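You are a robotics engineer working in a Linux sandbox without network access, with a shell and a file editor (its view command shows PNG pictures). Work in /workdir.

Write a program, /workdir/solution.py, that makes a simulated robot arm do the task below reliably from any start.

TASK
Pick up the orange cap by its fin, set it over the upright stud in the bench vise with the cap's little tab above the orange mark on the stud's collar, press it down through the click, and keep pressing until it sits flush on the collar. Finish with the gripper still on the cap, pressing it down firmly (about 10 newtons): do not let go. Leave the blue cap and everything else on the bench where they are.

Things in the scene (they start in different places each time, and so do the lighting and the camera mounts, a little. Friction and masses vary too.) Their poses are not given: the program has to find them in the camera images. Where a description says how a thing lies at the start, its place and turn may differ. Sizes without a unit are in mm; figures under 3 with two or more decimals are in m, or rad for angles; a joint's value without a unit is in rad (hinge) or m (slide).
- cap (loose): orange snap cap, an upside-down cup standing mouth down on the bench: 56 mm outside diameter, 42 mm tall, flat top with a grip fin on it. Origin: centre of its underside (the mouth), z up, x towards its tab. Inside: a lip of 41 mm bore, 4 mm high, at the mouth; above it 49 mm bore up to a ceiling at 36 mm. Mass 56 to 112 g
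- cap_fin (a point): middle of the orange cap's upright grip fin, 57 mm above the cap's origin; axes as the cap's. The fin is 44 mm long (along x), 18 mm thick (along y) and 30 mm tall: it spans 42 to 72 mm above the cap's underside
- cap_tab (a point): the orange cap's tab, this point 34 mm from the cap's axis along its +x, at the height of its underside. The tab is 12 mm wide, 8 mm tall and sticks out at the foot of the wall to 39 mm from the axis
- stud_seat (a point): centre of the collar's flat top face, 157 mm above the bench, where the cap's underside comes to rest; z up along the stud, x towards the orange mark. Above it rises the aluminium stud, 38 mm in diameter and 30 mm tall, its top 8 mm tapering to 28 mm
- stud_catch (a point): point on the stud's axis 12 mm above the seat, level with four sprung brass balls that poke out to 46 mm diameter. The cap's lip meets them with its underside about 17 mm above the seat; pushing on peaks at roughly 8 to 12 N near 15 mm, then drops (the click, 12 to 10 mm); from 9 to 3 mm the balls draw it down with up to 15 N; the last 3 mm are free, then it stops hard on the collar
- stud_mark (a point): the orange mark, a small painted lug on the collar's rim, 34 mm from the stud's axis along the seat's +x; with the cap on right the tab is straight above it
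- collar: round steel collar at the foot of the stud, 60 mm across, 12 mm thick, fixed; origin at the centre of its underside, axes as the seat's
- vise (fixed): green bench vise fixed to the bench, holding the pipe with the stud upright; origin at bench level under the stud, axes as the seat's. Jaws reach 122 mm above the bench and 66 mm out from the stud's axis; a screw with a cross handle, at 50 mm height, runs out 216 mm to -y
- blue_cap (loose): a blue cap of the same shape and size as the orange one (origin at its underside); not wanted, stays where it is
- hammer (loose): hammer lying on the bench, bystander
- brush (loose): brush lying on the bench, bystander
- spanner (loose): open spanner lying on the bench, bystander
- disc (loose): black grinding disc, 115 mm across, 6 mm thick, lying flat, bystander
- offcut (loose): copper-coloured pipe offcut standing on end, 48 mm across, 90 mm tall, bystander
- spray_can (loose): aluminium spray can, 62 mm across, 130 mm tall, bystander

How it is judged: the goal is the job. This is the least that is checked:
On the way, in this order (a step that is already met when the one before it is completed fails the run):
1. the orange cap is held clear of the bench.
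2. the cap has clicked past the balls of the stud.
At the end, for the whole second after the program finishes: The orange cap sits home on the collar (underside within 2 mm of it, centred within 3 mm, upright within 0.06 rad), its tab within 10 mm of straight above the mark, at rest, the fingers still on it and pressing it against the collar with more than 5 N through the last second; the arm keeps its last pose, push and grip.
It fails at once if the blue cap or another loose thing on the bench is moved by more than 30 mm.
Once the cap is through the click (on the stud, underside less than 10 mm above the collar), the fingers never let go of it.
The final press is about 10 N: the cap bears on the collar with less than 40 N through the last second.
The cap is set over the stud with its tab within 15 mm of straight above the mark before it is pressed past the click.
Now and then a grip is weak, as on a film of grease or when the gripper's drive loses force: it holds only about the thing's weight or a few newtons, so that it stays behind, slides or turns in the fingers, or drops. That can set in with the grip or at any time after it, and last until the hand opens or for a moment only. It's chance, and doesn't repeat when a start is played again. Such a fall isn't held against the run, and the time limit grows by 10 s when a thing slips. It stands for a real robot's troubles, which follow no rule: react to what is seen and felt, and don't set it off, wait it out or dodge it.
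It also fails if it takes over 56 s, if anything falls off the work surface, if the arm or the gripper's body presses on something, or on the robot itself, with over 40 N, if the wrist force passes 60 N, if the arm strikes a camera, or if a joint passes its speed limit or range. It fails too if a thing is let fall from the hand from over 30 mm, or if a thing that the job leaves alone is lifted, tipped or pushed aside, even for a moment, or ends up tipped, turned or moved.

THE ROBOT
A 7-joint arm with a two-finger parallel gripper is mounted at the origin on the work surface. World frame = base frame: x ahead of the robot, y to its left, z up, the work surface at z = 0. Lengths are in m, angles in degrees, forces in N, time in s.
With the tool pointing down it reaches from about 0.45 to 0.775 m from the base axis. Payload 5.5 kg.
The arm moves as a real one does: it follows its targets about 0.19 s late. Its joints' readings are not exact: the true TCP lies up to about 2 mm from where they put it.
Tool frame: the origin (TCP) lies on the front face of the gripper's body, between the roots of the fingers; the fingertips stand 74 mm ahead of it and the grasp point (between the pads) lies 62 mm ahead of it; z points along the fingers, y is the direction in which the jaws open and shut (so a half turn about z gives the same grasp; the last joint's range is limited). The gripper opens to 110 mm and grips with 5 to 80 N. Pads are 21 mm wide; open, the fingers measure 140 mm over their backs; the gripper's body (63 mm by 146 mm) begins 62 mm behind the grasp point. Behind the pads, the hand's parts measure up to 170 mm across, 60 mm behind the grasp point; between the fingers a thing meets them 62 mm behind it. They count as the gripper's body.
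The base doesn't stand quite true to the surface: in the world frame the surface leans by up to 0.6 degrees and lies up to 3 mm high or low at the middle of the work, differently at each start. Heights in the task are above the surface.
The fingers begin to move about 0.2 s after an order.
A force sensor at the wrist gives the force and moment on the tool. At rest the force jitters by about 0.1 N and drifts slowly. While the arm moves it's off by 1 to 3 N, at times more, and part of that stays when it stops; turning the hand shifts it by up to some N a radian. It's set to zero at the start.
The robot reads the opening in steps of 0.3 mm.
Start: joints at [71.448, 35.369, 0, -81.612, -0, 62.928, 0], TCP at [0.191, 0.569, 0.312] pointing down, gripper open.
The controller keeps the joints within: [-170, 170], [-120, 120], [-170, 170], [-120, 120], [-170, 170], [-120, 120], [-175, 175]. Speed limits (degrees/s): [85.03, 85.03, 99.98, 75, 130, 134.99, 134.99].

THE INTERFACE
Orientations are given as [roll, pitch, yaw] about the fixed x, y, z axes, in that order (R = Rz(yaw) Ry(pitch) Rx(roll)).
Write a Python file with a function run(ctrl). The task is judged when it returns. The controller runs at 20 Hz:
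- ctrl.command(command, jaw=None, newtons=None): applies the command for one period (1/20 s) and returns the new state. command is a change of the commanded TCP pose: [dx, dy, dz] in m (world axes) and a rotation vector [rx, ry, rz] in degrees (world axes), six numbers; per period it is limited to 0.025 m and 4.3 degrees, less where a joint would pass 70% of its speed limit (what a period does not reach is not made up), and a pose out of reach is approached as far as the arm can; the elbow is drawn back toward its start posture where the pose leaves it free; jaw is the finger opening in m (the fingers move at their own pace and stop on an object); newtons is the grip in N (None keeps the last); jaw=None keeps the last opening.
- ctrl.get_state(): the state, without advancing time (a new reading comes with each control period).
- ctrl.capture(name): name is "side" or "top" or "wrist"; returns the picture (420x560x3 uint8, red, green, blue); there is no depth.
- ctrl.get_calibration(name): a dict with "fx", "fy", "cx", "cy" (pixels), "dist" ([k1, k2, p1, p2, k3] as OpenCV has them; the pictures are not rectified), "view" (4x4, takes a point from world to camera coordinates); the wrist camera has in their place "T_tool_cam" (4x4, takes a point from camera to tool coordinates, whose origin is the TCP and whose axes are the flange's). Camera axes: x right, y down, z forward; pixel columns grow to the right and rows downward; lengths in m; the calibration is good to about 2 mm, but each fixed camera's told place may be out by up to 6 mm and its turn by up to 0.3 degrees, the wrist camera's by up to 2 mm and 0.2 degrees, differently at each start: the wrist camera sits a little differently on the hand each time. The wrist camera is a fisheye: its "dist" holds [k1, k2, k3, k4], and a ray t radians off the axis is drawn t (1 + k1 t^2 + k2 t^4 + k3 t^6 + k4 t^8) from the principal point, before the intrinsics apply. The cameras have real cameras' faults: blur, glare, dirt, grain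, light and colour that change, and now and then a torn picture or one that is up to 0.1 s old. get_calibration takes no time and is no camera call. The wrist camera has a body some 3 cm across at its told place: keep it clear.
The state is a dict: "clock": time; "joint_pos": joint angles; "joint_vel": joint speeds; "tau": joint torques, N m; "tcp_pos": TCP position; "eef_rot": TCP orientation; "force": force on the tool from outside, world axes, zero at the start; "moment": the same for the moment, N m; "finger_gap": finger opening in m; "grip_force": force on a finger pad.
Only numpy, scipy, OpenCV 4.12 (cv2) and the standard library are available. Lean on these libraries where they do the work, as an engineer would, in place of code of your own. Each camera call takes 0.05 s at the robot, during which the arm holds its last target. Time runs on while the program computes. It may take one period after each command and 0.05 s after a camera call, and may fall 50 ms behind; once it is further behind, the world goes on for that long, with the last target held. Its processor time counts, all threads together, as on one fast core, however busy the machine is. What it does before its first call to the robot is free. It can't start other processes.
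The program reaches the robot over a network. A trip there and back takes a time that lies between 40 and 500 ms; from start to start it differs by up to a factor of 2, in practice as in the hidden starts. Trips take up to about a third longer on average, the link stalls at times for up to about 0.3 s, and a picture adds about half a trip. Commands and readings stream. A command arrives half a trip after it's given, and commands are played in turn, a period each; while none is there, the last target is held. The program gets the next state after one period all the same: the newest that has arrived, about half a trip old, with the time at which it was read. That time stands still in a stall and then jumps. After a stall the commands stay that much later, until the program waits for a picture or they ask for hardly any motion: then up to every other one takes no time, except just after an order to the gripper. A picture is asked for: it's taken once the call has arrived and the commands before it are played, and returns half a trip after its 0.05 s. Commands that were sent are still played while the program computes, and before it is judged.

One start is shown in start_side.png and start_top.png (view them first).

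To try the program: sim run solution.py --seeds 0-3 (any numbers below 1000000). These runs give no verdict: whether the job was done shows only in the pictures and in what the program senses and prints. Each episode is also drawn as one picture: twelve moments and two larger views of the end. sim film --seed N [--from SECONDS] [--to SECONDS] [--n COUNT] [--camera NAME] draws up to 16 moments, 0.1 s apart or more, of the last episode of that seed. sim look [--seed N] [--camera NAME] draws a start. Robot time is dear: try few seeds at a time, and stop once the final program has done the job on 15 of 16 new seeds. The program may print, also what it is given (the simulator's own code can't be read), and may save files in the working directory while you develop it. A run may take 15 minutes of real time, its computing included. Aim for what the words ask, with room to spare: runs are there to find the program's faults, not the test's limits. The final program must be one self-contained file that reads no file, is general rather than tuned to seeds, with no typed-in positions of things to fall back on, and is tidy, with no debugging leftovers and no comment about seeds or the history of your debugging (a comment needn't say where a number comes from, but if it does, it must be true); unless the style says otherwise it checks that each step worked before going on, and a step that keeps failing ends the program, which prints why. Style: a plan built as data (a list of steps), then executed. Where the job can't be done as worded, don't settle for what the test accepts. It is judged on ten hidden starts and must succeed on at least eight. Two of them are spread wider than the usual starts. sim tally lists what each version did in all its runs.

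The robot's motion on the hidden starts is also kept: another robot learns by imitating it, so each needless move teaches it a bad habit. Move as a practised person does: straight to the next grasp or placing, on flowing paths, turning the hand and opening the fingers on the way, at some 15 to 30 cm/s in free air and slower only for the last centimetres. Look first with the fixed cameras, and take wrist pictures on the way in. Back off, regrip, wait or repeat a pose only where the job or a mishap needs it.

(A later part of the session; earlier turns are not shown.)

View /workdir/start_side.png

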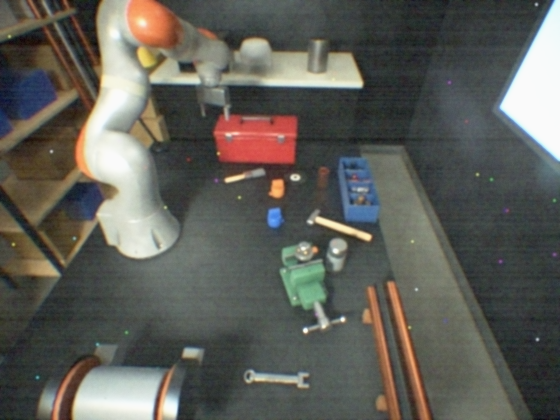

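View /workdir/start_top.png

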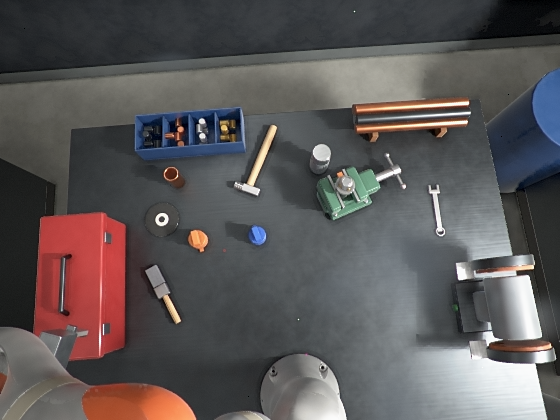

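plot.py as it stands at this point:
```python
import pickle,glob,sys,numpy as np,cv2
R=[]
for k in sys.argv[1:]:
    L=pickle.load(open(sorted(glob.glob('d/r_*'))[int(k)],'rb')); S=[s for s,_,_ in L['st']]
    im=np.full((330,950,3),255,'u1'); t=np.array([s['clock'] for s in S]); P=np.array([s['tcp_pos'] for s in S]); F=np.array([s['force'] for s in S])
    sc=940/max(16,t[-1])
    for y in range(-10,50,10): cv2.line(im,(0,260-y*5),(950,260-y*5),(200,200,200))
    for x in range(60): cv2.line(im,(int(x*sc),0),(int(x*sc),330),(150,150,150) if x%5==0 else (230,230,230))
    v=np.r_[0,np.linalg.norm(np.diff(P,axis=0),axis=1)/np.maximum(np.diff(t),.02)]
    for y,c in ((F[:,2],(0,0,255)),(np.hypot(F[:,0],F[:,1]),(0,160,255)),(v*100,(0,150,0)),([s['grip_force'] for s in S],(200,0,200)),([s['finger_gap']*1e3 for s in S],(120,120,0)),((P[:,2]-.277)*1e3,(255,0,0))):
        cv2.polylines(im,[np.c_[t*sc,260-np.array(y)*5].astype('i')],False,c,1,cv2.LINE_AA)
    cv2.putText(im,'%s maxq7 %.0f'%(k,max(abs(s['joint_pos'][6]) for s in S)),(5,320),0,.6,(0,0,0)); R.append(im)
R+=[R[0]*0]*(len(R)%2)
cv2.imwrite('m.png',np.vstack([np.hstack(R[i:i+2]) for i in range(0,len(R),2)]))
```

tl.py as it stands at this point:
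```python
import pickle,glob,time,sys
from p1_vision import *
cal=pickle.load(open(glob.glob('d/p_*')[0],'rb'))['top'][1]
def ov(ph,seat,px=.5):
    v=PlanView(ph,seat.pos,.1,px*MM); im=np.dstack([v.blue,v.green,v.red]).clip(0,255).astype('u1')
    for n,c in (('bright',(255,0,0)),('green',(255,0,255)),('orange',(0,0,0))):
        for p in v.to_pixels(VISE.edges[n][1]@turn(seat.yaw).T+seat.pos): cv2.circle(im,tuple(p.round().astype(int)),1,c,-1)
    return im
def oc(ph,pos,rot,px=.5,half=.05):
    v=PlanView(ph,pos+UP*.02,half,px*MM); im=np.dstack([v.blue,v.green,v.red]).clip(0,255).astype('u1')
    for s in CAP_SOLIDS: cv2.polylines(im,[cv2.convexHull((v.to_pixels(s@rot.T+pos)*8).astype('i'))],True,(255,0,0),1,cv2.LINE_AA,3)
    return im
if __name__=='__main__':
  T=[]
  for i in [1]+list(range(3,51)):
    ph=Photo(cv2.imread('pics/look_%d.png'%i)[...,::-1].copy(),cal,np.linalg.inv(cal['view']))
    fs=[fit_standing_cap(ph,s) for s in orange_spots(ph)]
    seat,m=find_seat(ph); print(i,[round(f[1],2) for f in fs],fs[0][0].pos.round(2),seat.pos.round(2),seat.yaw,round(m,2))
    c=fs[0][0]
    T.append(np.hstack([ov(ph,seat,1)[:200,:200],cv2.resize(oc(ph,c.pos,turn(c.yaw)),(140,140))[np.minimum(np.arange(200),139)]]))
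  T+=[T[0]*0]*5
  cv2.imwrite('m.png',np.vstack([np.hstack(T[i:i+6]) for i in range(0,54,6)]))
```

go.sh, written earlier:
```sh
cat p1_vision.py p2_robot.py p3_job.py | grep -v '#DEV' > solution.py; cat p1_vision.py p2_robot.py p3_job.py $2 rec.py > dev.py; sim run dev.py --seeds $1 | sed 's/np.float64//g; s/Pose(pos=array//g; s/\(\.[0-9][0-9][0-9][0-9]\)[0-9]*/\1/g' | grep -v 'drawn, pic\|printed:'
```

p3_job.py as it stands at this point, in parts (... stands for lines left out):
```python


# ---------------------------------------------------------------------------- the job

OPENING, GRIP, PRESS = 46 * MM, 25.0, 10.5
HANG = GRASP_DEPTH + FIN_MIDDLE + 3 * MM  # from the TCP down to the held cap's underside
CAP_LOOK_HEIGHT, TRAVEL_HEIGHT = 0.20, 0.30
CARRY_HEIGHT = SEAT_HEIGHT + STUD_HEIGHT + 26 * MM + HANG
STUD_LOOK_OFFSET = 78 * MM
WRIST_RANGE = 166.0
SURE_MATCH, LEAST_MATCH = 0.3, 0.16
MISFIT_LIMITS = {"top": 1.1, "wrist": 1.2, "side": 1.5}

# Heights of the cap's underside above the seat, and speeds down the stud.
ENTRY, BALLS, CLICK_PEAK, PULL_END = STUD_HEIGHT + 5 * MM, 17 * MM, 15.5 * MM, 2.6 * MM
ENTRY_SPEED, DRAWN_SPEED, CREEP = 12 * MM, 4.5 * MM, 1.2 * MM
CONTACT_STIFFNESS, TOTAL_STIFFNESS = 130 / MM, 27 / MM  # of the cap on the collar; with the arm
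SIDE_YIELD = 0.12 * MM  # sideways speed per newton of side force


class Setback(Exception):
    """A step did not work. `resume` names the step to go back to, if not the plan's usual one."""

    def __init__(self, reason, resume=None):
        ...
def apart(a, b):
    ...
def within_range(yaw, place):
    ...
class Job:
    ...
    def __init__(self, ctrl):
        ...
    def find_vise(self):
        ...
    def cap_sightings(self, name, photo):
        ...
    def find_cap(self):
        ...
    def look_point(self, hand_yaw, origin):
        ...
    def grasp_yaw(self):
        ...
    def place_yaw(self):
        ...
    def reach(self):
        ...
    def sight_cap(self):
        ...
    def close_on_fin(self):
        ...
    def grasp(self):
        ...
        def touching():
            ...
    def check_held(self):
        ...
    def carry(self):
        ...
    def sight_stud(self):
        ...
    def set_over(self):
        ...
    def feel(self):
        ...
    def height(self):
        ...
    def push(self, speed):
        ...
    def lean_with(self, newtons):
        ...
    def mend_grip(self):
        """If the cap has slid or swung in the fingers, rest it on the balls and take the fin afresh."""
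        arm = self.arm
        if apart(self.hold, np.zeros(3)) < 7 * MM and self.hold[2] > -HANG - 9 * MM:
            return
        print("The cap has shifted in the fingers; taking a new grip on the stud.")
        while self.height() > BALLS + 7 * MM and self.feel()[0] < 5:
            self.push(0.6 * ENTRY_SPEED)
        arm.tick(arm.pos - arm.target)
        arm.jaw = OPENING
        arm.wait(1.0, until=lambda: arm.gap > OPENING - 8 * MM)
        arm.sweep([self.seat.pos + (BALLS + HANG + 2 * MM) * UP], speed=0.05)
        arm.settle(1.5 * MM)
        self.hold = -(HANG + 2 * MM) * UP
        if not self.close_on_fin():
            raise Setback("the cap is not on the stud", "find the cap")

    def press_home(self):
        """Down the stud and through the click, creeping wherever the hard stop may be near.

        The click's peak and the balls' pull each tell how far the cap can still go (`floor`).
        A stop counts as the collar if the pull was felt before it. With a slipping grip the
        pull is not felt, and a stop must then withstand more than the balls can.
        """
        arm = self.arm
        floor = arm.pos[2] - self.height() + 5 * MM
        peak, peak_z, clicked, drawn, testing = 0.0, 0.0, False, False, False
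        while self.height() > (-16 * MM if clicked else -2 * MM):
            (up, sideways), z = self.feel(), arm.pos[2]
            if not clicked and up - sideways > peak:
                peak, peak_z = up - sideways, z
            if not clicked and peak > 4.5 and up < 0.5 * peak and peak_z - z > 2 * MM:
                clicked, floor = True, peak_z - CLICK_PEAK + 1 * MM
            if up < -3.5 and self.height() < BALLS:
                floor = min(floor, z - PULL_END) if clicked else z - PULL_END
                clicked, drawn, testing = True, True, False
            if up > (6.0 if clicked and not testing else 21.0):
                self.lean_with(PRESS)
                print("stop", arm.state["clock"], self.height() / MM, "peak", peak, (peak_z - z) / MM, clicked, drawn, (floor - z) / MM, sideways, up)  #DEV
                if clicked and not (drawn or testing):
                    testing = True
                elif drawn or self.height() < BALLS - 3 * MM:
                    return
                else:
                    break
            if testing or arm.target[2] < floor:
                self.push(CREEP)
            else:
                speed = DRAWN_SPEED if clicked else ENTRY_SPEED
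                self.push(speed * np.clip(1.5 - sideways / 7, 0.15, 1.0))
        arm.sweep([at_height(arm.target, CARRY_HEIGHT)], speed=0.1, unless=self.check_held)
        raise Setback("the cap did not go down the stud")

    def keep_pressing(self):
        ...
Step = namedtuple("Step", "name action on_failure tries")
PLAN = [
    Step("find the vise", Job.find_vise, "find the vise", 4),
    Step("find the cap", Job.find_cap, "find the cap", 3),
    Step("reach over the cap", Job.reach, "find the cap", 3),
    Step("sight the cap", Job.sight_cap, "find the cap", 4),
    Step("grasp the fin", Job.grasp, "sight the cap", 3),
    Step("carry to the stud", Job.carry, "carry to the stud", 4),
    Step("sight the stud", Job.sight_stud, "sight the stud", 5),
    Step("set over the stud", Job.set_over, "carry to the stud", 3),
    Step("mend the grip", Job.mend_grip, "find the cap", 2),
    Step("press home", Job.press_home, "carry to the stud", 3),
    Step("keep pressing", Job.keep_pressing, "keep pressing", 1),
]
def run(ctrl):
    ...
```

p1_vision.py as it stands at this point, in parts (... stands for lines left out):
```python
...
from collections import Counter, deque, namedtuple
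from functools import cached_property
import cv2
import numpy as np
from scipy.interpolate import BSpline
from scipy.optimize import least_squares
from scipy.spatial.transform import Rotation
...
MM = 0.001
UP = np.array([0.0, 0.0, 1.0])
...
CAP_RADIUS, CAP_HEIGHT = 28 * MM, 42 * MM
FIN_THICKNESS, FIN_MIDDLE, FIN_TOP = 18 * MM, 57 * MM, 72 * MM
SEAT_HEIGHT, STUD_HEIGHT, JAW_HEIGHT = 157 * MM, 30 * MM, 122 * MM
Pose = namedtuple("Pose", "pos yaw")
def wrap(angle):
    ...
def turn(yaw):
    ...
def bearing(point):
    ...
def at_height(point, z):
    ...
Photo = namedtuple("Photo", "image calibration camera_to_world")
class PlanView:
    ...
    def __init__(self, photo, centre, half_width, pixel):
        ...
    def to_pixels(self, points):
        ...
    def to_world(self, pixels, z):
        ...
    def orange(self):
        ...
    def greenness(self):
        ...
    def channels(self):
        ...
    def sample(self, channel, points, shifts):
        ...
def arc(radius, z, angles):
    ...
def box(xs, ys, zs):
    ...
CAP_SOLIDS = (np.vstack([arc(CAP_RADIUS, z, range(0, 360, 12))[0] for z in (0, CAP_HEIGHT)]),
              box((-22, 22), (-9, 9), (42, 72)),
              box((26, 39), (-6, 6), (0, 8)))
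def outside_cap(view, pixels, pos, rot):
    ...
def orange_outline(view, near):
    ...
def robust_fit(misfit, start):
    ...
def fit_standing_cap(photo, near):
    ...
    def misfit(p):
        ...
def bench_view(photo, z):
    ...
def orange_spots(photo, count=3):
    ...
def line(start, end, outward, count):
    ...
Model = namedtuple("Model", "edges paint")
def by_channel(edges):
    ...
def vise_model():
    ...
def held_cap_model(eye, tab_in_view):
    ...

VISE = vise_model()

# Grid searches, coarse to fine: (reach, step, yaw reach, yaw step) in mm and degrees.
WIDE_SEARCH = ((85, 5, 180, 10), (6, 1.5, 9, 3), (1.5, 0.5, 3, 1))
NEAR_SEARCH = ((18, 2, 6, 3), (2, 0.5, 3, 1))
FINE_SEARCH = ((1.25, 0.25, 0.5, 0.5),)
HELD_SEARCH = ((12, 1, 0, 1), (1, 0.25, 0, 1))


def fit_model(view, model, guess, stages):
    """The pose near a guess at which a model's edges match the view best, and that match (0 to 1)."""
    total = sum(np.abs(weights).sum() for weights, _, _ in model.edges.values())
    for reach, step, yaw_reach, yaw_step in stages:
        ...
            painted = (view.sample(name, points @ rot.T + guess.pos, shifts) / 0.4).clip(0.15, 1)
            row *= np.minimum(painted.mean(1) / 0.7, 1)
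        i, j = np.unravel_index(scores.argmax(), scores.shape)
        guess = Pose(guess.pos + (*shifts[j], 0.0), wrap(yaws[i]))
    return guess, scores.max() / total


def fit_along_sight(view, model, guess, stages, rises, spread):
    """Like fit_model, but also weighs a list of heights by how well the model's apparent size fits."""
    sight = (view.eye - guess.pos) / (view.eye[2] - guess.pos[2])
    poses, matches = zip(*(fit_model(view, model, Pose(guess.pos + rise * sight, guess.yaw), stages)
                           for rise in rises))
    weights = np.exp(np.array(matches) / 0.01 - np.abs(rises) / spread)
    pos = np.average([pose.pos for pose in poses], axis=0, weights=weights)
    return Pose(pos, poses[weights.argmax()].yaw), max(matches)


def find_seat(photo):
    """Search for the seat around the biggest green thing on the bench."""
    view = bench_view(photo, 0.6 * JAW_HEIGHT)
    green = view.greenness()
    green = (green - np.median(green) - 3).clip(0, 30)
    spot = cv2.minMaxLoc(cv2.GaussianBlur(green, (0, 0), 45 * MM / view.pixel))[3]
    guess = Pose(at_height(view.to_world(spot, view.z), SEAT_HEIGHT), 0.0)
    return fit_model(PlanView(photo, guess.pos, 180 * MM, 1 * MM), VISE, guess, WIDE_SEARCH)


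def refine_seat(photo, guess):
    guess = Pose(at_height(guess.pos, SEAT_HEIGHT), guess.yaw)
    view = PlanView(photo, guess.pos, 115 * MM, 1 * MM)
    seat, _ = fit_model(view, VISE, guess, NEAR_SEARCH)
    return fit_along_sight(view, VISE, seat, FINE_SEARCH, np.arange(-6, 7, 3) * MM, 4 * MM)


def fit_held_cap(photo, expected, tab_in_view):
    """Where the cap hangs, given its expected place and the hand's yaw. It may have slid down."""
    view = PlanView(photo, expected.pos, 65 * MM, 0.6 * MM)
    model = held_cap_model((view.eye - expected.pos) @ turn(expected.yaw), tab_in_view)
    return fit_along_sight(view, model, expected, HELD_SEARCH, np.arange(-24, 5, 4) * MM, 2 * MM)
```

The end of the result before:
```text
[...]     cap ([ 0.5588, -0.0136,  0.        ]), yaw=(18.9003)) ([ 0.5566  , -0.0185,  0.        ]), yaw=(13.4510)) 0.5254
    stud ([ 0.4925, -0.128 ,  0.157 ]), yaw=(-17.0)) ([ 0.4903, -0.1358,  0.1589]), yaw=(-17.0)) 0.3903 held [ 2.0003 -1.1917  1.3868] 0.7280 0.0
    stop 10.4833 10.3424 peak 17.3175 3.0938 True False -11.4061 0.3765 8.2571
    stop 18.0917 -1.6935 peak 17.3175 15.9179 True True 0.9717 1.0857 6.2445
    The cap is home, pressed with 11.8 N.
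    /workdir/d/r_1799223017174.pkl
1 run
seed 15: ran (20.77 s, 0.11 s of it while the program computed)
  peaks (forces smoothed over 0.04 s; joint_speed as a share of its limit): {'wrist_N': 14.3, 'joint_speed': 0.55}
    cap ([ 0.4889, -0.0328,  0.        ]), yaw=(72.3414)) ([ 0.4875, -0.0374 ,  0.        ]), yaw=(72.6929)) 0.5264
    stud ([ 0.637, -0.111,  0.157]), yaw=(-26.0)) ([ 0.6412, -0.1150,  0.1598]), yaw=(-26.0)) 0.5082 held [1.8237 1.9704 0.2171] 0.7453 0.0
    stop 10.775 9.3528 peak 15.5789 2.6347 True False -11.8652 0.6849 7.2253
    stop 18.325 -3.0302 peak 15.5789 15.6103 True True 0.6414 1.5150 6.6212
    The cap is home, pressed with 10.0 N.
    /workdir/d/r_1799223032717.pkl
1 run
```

```bash
cd /workdir; sed -i 's/up < 0.5 \* peak and peak_z/up < min(0.5 * peak, 4.0) and peak_z/' p3_job.py
cat > f_behind.py <<'E'

_c0=Job.carry; _n=[0]
def _carry(self):
    if _n[0]==0:
        _n[0]=1; a=self.arm; a.jaw=.024; a.wait(.4); t0=a.tick
        def tick(*x,**k):
            if a.target[2]>.185: a.jaw=0.0; del a.tick
            t0(*x,**k)
        a.tick=tick
    _c0(self)
PLAN[5]=PLAN[5]._replace(action=_carry)
E
cat > f_drop.py <<'E'

_c0=Job.carry; _n=[0]
def _carry(self):
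    if _n[0]==0:
        _n[0]=1; a=self.arm; t0=a.tick; c=[0]
        def tick(*x,**k):
            c[0]+=1
            if c[0]==14: a.jaw=.022
            if c[0]==19: a.jaw=0.0; del a.tick
            t0(*x,**k)
        a.tick=tick
    _c0(self)
PLAN[5]=PLAN[5]._replace(action=_carry)
E
cat > f_high.py <<'E'

def _g(self):
    self.cap=Pose(self.cap.pos+UP*.013,self.cap.yaw); Job.grasp(self)
PLAN[4]=PLAN[4]._replace(action=_g)
E
cat > f_weak.py <<'E'

def _p(self):
    self.arm.grip=5.0; Job.press_home(self)
PLAN[9]=PLAN[9]._replace(action=_p)
E
bash go.sh 16 f_behind.py; bash go.sh 17 f_drop.py; bash go.sh 19 f_high.py; bash go.sh 20 f_weak.py; python3 plot.py -4 -3 -2 -1
```

View /workdir/m.png

```text
seed 16: ran (18.01 s, 0.12 s of it while the program computed)
  peaks (forces smoothed over 0.04 s; joint_speed as a share of its limit): {'wrist_N': 13.86, 'joint_speed': 0.5}
    cap ([ 0.5708, -0.0111,  0.        ]), yaw=(78.9417)) ([ 0.5730, -0.0090,  0.        ]), yaw=(78.9252)) 0.4278
    5.8 s, carry to the stud: the cap slipped out of the fingers
    cap ([ 0.5723, -0.0071 ,  0.        ]), yaw=(78.1985)) ([ 0.5733, -0.0078,  0.        ]), yaw=(79.0218)) 0.4795
    stud ([ 0.496, -0.164,  0.157]), yaw=(5.0)) ([ 0.4986, -0.1620 ,  0.1579]), yaw=(5.0)) 0.2195 held [ 1.0731 -0.0379  0.4073] 0.6764 0.0
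    stop 16.2917 0.2870 peak 11.3981 14.6892 True True 0.1892 2.1622 6.4447
    The cap is home, pressed with 9.7 N.
    /workdir/d/r_1799223072287.pkl
1 run
seed 17: ran (9.67 s, 0.78 s of it while the program computed)
  peaks (forces smoothed over 0.04 s; joint_speed as a share of its limit): {'wrist_N': 2.87, 'joint_speed': 0.4}
    cap ([0.4283, 0.3414, 0.        ]), yaw=(92.8149)) ([0.4357, 0.3329, 0.        ]), yaw=(86.4446)) 0.3799
    4.7 s, carry to the stud: the cap slipped out of the fingers
    5.8 s, find the cap: no camera shows the orange cap standing free on the bench
    7.1 s, find the cap: no camera shows the orange cap standing free on the bench
    8.2 s, find the cap: no camera shows the orange cap standing free on the bench
    Stopping: 'find the cap' keeps failing.
    /workdir/d/r_1799223084597.pkl
1 run
seed 19: ran (12.97 s, 0.11 s of it while the program computed)
  peaks (forces smoothed over 0.04 s; joint_speed as a share of its limit): {'wrist_N': 15.5, 'joint_speed': 0.36}
    cap ([0.4980  , 0.1218, 0.        ]), yaw=(11.2894)) ([0.4922, 0.1150, 0.        ]), yaw=(7.7424)) 0.5767
    stud ([ 0.42  , -0.1095,  0.157 ]), yaw=(-25.0)) ([ 0.4177, -0.1162,  0.1577]), yaw=(-25.0)) 0.4126 held [4.8624 1.4330 0.1119] 0.7893 0.0
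    stop 10.8083 10.6081 peak 18.1453 15.6028 True True 0.9061 1.3912 7.2307
    The cap is home, pressed with 10.0 N.
    /workdir/d/r_1799223095511.pkl
1 run
seed 20: ran (21.14 s, 0.11 s of it while the program computed)
  peaks (forces smoothed over 0.04 s; joint_speed as a share of its limit): {'wrist_N': 15.38, 'joint_speed': 0.54}
    cap ([ 0.5538, -0.0252,  0.        ]), yaw=(-153.8661)) ([ 0.5507, -0.0223,  0.        ]), yaw=(-153.6006)) 0.5401
    5.3 s, carry to the stud: the cap slipped out of the fingers
    cap ([ 0.5511, -0.0227,  0.        ]), yaw=(26.4744)) ([ 0.5508  , -0.0235,  0.        ]), yaw=(-155.4264)) 0.5992
    stud ([ 0.464, -0.186,  0.157]), yaw=(1.0)) ([ 0.4626, -0.1829,  0.1604]), yaw=(2.0)) 0.4450 held [3.1420 0.9584 0.6198] 0.7881 180.0
    stop 18.65 -7.3416 peak 17.0553 15.7241 True True 0.7731 1.9066 6.5596
    The cap is home, pressed with 9.7 N.
    /workdir/d/r_1799223120575.pkl
1 run
```

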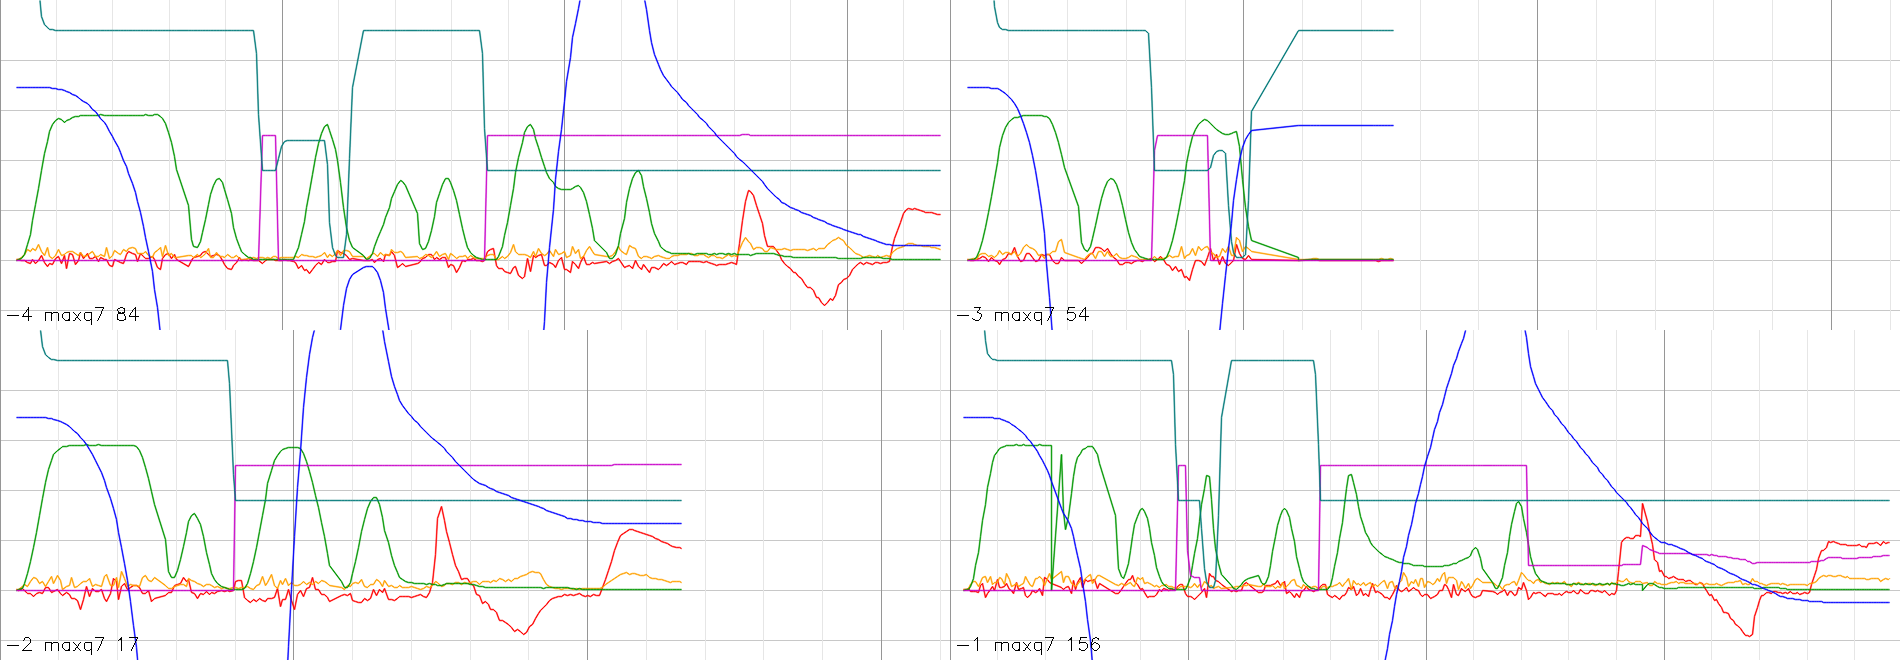

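```bash
cd /workdir; sim film --seed 17 --from 3.9 --to 6 --n 12 --camera side; cat > z.py <<'E'
import pickle,glob,sys
from tl import *
F=sorted(glob.glob('d/r_*'))
L=pickle.load(open(F[-3],'rb')); cv2.imwrite('m.png',np.hstack([p[1][0][...,::-1] for p in L['photos'][-3:]]))
for k in range(-22,0):
  L=pickle.load(open(F[k],'rb'))
  for p in [p for p in L['photos'] if p[0]=='wrist' and p[3][2]>.3 and p[2]['finger_gap']<.02][:1]:
    ph=Photo(*p[1]); T=ph.camera_to_world@np.linalg.inv(ph.calibration['T_tool_cam']); e=Pose(T[:3,3]-UP*.122,p[4])
    view = PlanView(ph, e.pos, 65 * MM, 0.6 * MM); m=held_cap_model((view.eye - e.pos) @ turn(e.yaw), abs(wrap(p[4]))<90)
    sight = (view.eye - e.pos) / (view.eye[2] - e.pos[2])
    print(k,[round(1000*fit_model(view,m,Pose(e.pos+r*MM*sight,e.yaw),HELD_SEARCH)[1]) for r in range(-24,13,4)])
E
python3 z.py; ls -t pics | head -1
```

View /workdir/m.png

```text
picture: /workdir/pics/part_0_17.png
-22 [712, 724, 735, 743, 748, 752, 756, 759, 761, 767]
-21 [599, 625, 645, 669, 685, 699, 721, 737, 751, 762]
-20 [703, 716, 729, 741, 751, 760, 767, 773, 777, 779]
-19 [547, 558, 567, 572, 586, 595, 611, 619, 609, 642]
-18 [698, 713, 721, 732, 738, 744, 746, 747, 747, 755]
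-17 [612, 621, 635, 650, 669, 686, 700, 715, 727, 743]
-16 [658, 684, 699, 713, 727, 740, 754, 766, 777, 782]
-15 [653, 683, 700, 715, 728, 740, 753, 762, 773, 778]
-14 [682, 696, 717, 726, 738, 748, 758, 769, 774, 777]
-13 [397, 420, 429, 427, 443, 463, 475, 480, 482, 495]
-12 [718, 732, 743, 751, 758, 764, 770, 775, 777, 776]
-11 [604, 609, 604, 624, 634, 654, 670, 685, 694, 707]
-10 [708, 721, 732, 742, 753, 762, 769, 773, 774, 770]
-9 [708, 717, 724, 732, 738, 746, 753, 761, 765, 764]
-8 [703, 718, 732, 742, 749, 755, 758, 760, 763, 769]
-7 [566, 584, 594, 600, 608, 610, 618, 649, 690, 705]
-6 [656, 667, 680, 687, 690, 702, 713, 729, 742, 753]
-5 [698, 711, 720, 728, 734, 739, 742, 745, 746, 745]
-4 [620, 631, 639, 647, 657, 666, 672, 677, 676, 675]
-2 [741, 751, 758, 769, 778, 785, 789, 789, 783, 768]
-1 [699, 710, 724, 742, 759, 772, 782, 788, 790, 787]
part_0_17.png
```

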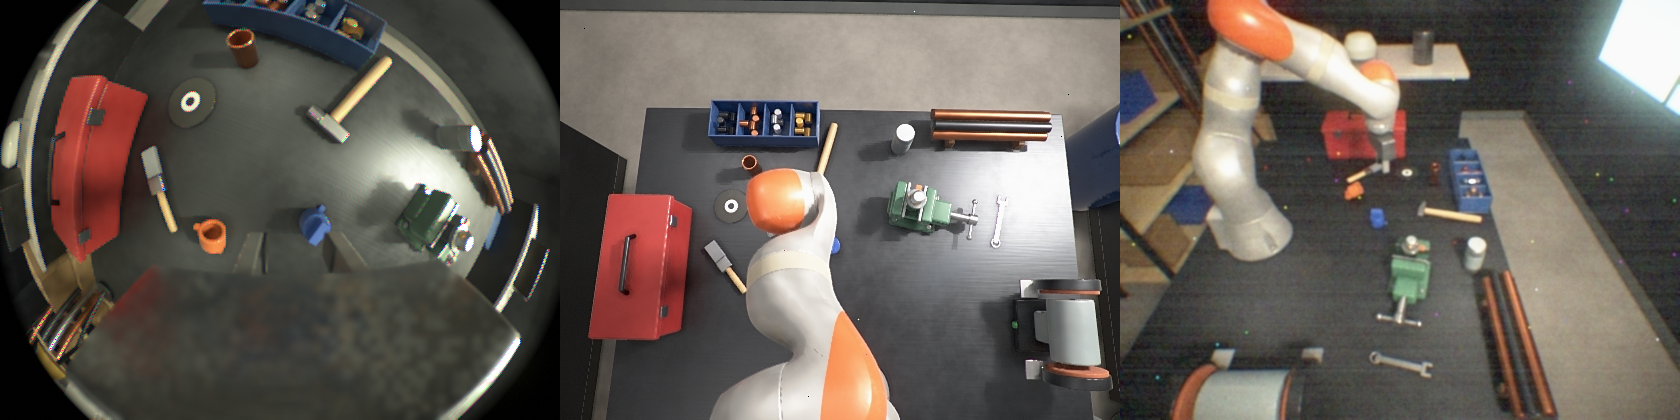

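```bash
cd /workdir; python3 - <<'E'
s=open('p1_vision.py').read()
a=s.index("def fit_along_sight"); b=s.index("def find_seat"); s=s[:a]+s[b:]
a=s.index("def refine_seat")
s=s[:a]+'''def refine_seat(photo, guess):
    """The seat near a guess. Heights along the line of sight are weighed by how well its size fits."""
    guess = Pose(at_height(guess.pos, SEAT_HEIGHT), guess.yaw)
    view = PlanView(photo, guess.pos, 115 * MM, 1 * MM)
    seat, _ = fit_model(view, VISE, guess, NEAR_SEARCH)
    sight = (view.eye - seat.pos) / (view.eye[2] - seat.pos[2])
    rises = np.arange(-6, 7, 3) * MM
    poses, matches = zip(*(fit_model(view, VISE, Pose(seat.pos + rise * sight, seat.yaw), FINE_SEARCH)
                           for rise in rises))
    weights = np.exp(np.array(matches) / 0.01 - np.abs(rises) / (3 * MM))
    pos = np.average([pose.pos for pose in poses], axis=0, weights=weights)
    return Pose(pos, poses[weights.argmax()].yaw), max(matches)


def fit_held_cap(photo, expected, tab_in_view):
    """Where the cap hangs, given its expected place and the hand's yaw."""
    view = PlanView(photo, expected.pos, 65 * MM, 0.6 * MM)
    model = held_cap_model((view.eye - expected.pos) @ turn(expected.yaw), tab_in_view)
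    return fit_model(view, model, expected, HELD_SEARCH)
'''
s=s.replace("HELD_SEARCH = ((12, 1,","HELD_SEARCH = ((15, 1,")
open('p1_vision.py','w').write(s)
s=open('p3_job.py').read()
s=s.replace("46 * MM, 25.0, 10.5","46 * MM, 15.0, 10.5")
s=s.replace("if up < -3.5 and self.height() < BALLS:","if up < -3.5 and (clicked or self.height() < BALLS):")
s=s.replace("if up > (6.0 if clicked and not testing else 21.0):","if up > (BALLS_MOST if testing or not clicked else 6.0):")
s=s.replace("SIDE_YIELD =","BALLS_MOST = 22.0  # more than the balls resist, friction included\nSIDE_YIELD =")
s=s.replace(" < 7 * MM and self.hold[2] > -HANG - 9 * MM:"," < 7 * MM:")
s=s.replace('''        arm.sweep([self.seat.pos + (BALLS + HANG + 2 * MM) * UP], speed=0.05)
        arm.settle(1.5 * MM)
        self.hold = -(HANG + 2 * MM) * UP
''','''        along_fin = turn(arm.target_yaw)[:, 0]
        self.hold = self.hold - (self.hold @ along_fin) * along_fin
        arm.sweep([self.seat.pos + BALLS * UP - self.hold], speed=0.05)
        arm.settle(1.5 * MM)
''').replace("has slid or swung","has shifted or swung")
open('p3_job.py','w').write(s)
E
cat > f_after.py <<'E'

def _after(self):
    F=[]
    for i in range(24): self.arm.tick(); F.append(self.feel()[0])
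    print('after',np.round(F[::4],1)); im=self.arm.photo('wrist'); self.arm.photo('side')
PLAN.append(Step('after',_after,'after',1))
E
cat > f_off.py <<'E'

def _g(self):
    self.cap=Pose(self.cap.pos-turn(self.arm.target_yaw)[:,0]*.008,self.cap.yaw); Job.grasp(self)
PLAN[4]=PLAN[4]._replace(action=_g)
E
bash go.sh 21 "f_off.py f_after.py"; bash go.sh 22-28 f_after.py; python3 plot.py -8 -7 -6 -5 -4 -3 -2 -1
```

View /workdir/m.png

```text
seed 21: ran (18.67 s, 0.12 s of it while the program computed)
  peaks (forces smoothed over 0.04 s; joint_speed as a share of its limit): {'wrist_N': 14.78, 'joint_speed': 0.57}
    cap ([0.5124, 0.1977, 0.        ]), yaw=(-113.3595)) ([0.5060, 0.1890, 0.        ]), yaw=(-113.0947)) 0.3095
    stud ([ 0.598, -0.265,  0.157]), yaw=(-24.0)) ([ 0.5944, -0.2730,  0.1578]), yaw=(-22.5)) 0.4427 held [10.5090  -0.2436  0.        ] 0.7551 0.0
    The cap has shifted in the fingers; taking a new grip on the stud.
    stop 14.5583 0.6754 peak 15.0059 14.3930 True True -0.5012 1.7088 6.8900
    The cap is home, pressed with 10.2 N.
    after [10.2 10.3 10.2 10.4 10.3 10.6]
    /workdir/d/r_1799223226446.pkl
1 run
seed 22: ran (16.22 s, 0.12 s of it while the program computed)
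  peaks (forces smoothed over 0.04 s; joint_speed as a share of its limit): {'wrist_N': 14.24, 'joint_speed': 0.38}
    cap ([0.6283, 0.1406, 0.        ]), yaw=(32.7369)) ([0.6279, 0.1406, 0.        ]), yaw=(28.5674)) 0.5640
    stud ([ 0.455, -0.155,  0.157]), yaw=(8.0)) ([ 0.4590, -0.1536,  0.1579 ]), yaw=(9.5)) 0.4012 held [ 2.7232 -0.3826  0.        ] 0.7896 0.0
    stop 13.0333 0.2638 peak 14.6055 15.4151 True True 0.8793 1.7726 7.4542
    The cap is home, pressed with 10.4 N.
    after [10.3 10.2 10.   9.9 10.1 10. ]
    /workdir/d/r_1799223240745.pkl
seed 23: ran (16.33 s, 0.72 s of it while the program computed)
  peaks (forces smoothed over 0.04 s; joint_speed as a share of its limit): {'wrist_N': 1.74, 'joint_speed': 0.6}
    cap ([0.5211, 0.3352  , 0.        ]), yaw=(73.6110)) ([0.5188, 0.3368, 0.        ]), yaw=(63.2772)) 3.9554
    cap ([0.5211, 0.3352  , 0.        ]), yaw=(73.6110)) ([0.5189, 0.3375, 0.        ]), yaw=(63.6181)) 3.9874
    2.5 s, sight the cap: what is under the hand is not a standing cap
    3.4 s, find the cap: no camera shows the orange cap standing free on the bench
    cap ([0.5086, 0.3519, 0.        ]), yaw=(-116.7545)) ([0.5197, 0.3401, 0.        ]), yaw=(64.8546)) 0.3381
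    7.5 s, sight the cap: the cap stands otherwise than it seemed from afar
    cap ([0.5197, 0.3401, 0.        ]), yaw=(64.8546)) ([0.5177, 0.3392, 0.        ]), yaw=(56.8537)) 4.4484
    cap ([0.5197, 0.3401, 0.        ]), yaw=(64.8546)) ([0.5181 , 0.3375, 0.        ]), yaw=(63.4115)) 4.4200
    10.5 s, sight the cap: what is under the hand is not a standing cap
    cap ([0.7102, 0.4382, 0.        ]), yaw=(-129.6536)) ([0.7052, 0.3693, 0.        ]), yaw=(-175.3221)) 3.5167
    cap ([0.7102, 0.4382, 0.        ]), yaw=(-129.6536)) ([0.7050, 0.3691, 0.        ]), yaw=(-175.7049)) 3.7789
    14.9 s, sight the cap: what is under the hand is not a standing cap
    Stopping: 'sight the cap' keeps failing.
    /workdir/d/r_1799223242984.pkl
seed 24: ran (10.66 s, 0.67 s of it while the program computed)
  peaks (forces smoothed over 0.04 s; joint_speed as a share of its limit): {'wrist_N': 2.34, 'joint_speed': 0.57}
    cap ([0.5946, 0.2817, 0.        ]), yaw=(-147.1996)) ([0.6004, 0.2715, 0.        ]), yaw=(-145.2828)) 0.8054
    stud ([ 0.6095, -0.0925,  0.157 ]), yaw=(0.0)) ([ 0.6174, -0.0133,  0.1576]), yaw=(-156.5)) 0.0963 held [3.7489 1.7522 0.        ] 0.5916 0.0
    8.2 s, sight the stud: the wrist camera does not show the stud
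    stud ([ 0.6095, -0.0925,  0.157 ]), yaw=(0.0)) ([ 0.6170, -0.0143,  0.1571]), yaw=(-155.5)) 0.0897 held [3.7500 1.9999 0.        ] 0.5937 0.0
    8.5 s, sight the stud: the wrist camera does not show the stud
    stud ([ 0.6095, -0.0925,  0.157 ]), yaw=(0.0)) ([ 0.6176, -0.0148,  0.1570]), yaw=(-157.0)) 0.0890 held [3.7501 1.9998 0.        ] 0.5941 0.0
    8.7 s, sight the stud: the wrist camera does not show the stud
    stud ([ 0.6095, -0.0925,  0.157 ]), yaw=(0.0)) ([ 0.6170, -0.0143,  0.1572]), yaw=(-155.0)) 0.0908 held [3.7500  1.9999 0.        ] 0.5937 0.0
    9.0 s, sight the stud: the wrist camera does not show the stud
    stud ([ 0.6095, -0.0925,  0.157 ]), yaw=(0.0)) ([ 0.6172, -0.0144,  0.1572]), yaw=(-155.5)) 0.0902 held [3.7502 1.9995 0.        ] 0.5929 0.0
    9.2 s, sight the stud: the wrist camera does not show the stud
    Stopping: 'sight the stud' keeps failing.
    /workdir/d/r_1799223237302.pkl
seed 25: ran (15.49 s, 0.12 s of it while the program computed)
  peaks (forces smoothed over 0.04 s; joint_speed as a share of its limit): {'wrist_N': 13.17, 'joint_speed': 0.42}
    cap ([0.4371, 0.3368, 0.        ]), yaw=(-37.0519)) ([0.4444, 0.3392, 0.        ]), yaw=(-36.7550)) 0.4730
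    stud ([ 0.4265, -0.206 ,  0.157 ]), yaw=(-7.0)) ([ 0.4303, -0.2069,  0.1573]), yaw=(-8.0)) 0.2856 held [0.2176 0.2786  0.        ] 0.7379 0.0
    stop 12.2667 0.8997 peak 14.2031 15.2744 True True 0.7587 1.8223 6.3079
    The cap is home, pressed with 10.9 N.
    after [10.8 10.5 10.1 10.3 10.1 10.2]
    /workdir/d/r_1799223240531.pkl
seed 26: ran (9.46 s, 0.65 s of it while the program computed)
  peaks (forces smoothed over 0.04 s; joint_speed as a share of its limit): {'wrist_N': 2.3, 'joint_speed': 0.44}
    cap ([0.6129, 0.0503, 0.        ]), yaw=(-118.6532)) ([0.6189, 0.0468, 0.        ]), yaw=(66.7879)) 1.4026
    cap ([0.6129, 0.0503, 0.        ]), yaw=(-118.6532)) ([0.6191, 0.0479, 0.        ]), yaw=(61.6446)) 0.4838
    stud ([ 0.591 , -0.1445,  0.157 ]), yaw=(12.0)) ([0.5786, 0.0682, 0.1563 ]), yaw=(8.0)) 0.0880 held [-0.2445  0.0521     0.        ] 0.3194 0.0
    6.8 s, sight the stud: the wrist camera does not show the stud
    stud ([ 0.591 , -0.1445,  0.157 ]), yaw=(12.0)) ([0.5793, 0.0673, 0.1567]), yaw=(7.0)) 0.0832 held [0.5410 0.1405 0.        ] 0.3514 0.0
    7.1 s, sight the stud: the wrist camera does not show the stud
    stud ([ 0.591 , -0.1445,  0.157 ]), yaw=(12.0)) ([0.5790, 0.0677, 0.1565]), yaw=(7.0)) 0.0798 held [0. 0. 0.] 0.3522 0.0
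    7.4 s, sight the stud: the wrist camera does not show the stud
    stud ([ 0.591 , -0.1445,  0.157 ]), yaw=(12.0)) ([0.5792, 0.0672, 0.1567]), yaw=(8.0)) 0.0852 held [0.2965 0.1925 0.        ] 0.3551 0.0
    7.7 s, sight the stud: the wrist camera does not show the stud
    stud ([ 0.591 , -0.1445,  0.157 ]), yaw=(12.0)) ([0.5790, 0.0674, 0.1566]), yaw=(7.5)) 0.0830 held [0. 0. 0.] 0.3440 0.0
    8.0 s, sight the stud: the wrist camera does not show the stud
    Stopping: 'sight the stud' keeps failing.
    /workdir/d/r_1799223247248.pkl
seed 27: ran (20.35 s, 0.11 s of it while the program computed)
  peaks (forces smoothed over 0.04 s; joint_speed as a share of its limit): {'wrist_N': 13.7, 'joint_speed': 0.35}
    cap ([0.5725 , 0.3834, 0.        ]), yaw=(17.9545)) ([0.5672, 0.3814, 0.        ]), yaw=(21.7733)) 0.4896
    4.3 s, carry to the stud: the cap slipped out of the fingers
    cap ([0.5712, 0.3759, 0.        ]), yaw=(22.7926)) ([0.5696 , 0.3745, 0.        ]), yaw=(21.5850)) 0.5154
    stud ([ 0.4795, -0.276 ,  0.157 ]), yaw=(-11.0)) ([ 0.4761, -0.2761,  0.1578]), yaw=(-10.0)) 0.3583 held [ 4.6966 -1.8884  0.        ] 0.7452 0.0
    stop 17.125 -5.6100 peak 13.6088 15.2774 True True 0.7774 1.7751 7.4562
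    The cap is home, pressed with 10.4 N.
    after [10.4 10.1 10.2 10.2 10.1 10.1]
    /workdir/d/r_1799223267300.pkl
seed 28: ran (18.57 s, 0.12 s of it while the program computed)
  peaks (forces smoothed over 0.04 s; joint_speed as a share of its limit): {'wrist_N': 15.38, 'joint_speed': 0.52}
    cap ([0.6301, 0.1580, 0.        ]), yaw=(-122.5364)) ([0.6305, 0.1491, 0.        ]), yaw=(-122.7787)) 1.2372
    cap ([0.6301, 0.1580, 0.        ]), yaw=(-122.5364)) ([0.6308, 0.1499, 0.        ]), yaw=(-122.2190)) 1.1302
    stud ([ 0.437 , -0.1775,  0.157 ]), yaw=(9.0)) ([ 0.4362, -0.1842,  0.1596]), yaw=(8.5)) 0.4132 held [2.5358 1.6223 0.        ] 0.6823 180.0
    stop 15.0167 -4.1458 peak 17.2000 15.5939 True True 1.0121 1.7948 6.8582
    The cap is home, pressed with 9.4 N.
    after [9.2 9.3 9.2 9.1 9.2 9.1]
    /workdir/d/r_1799223256159.pkl
7 run
```

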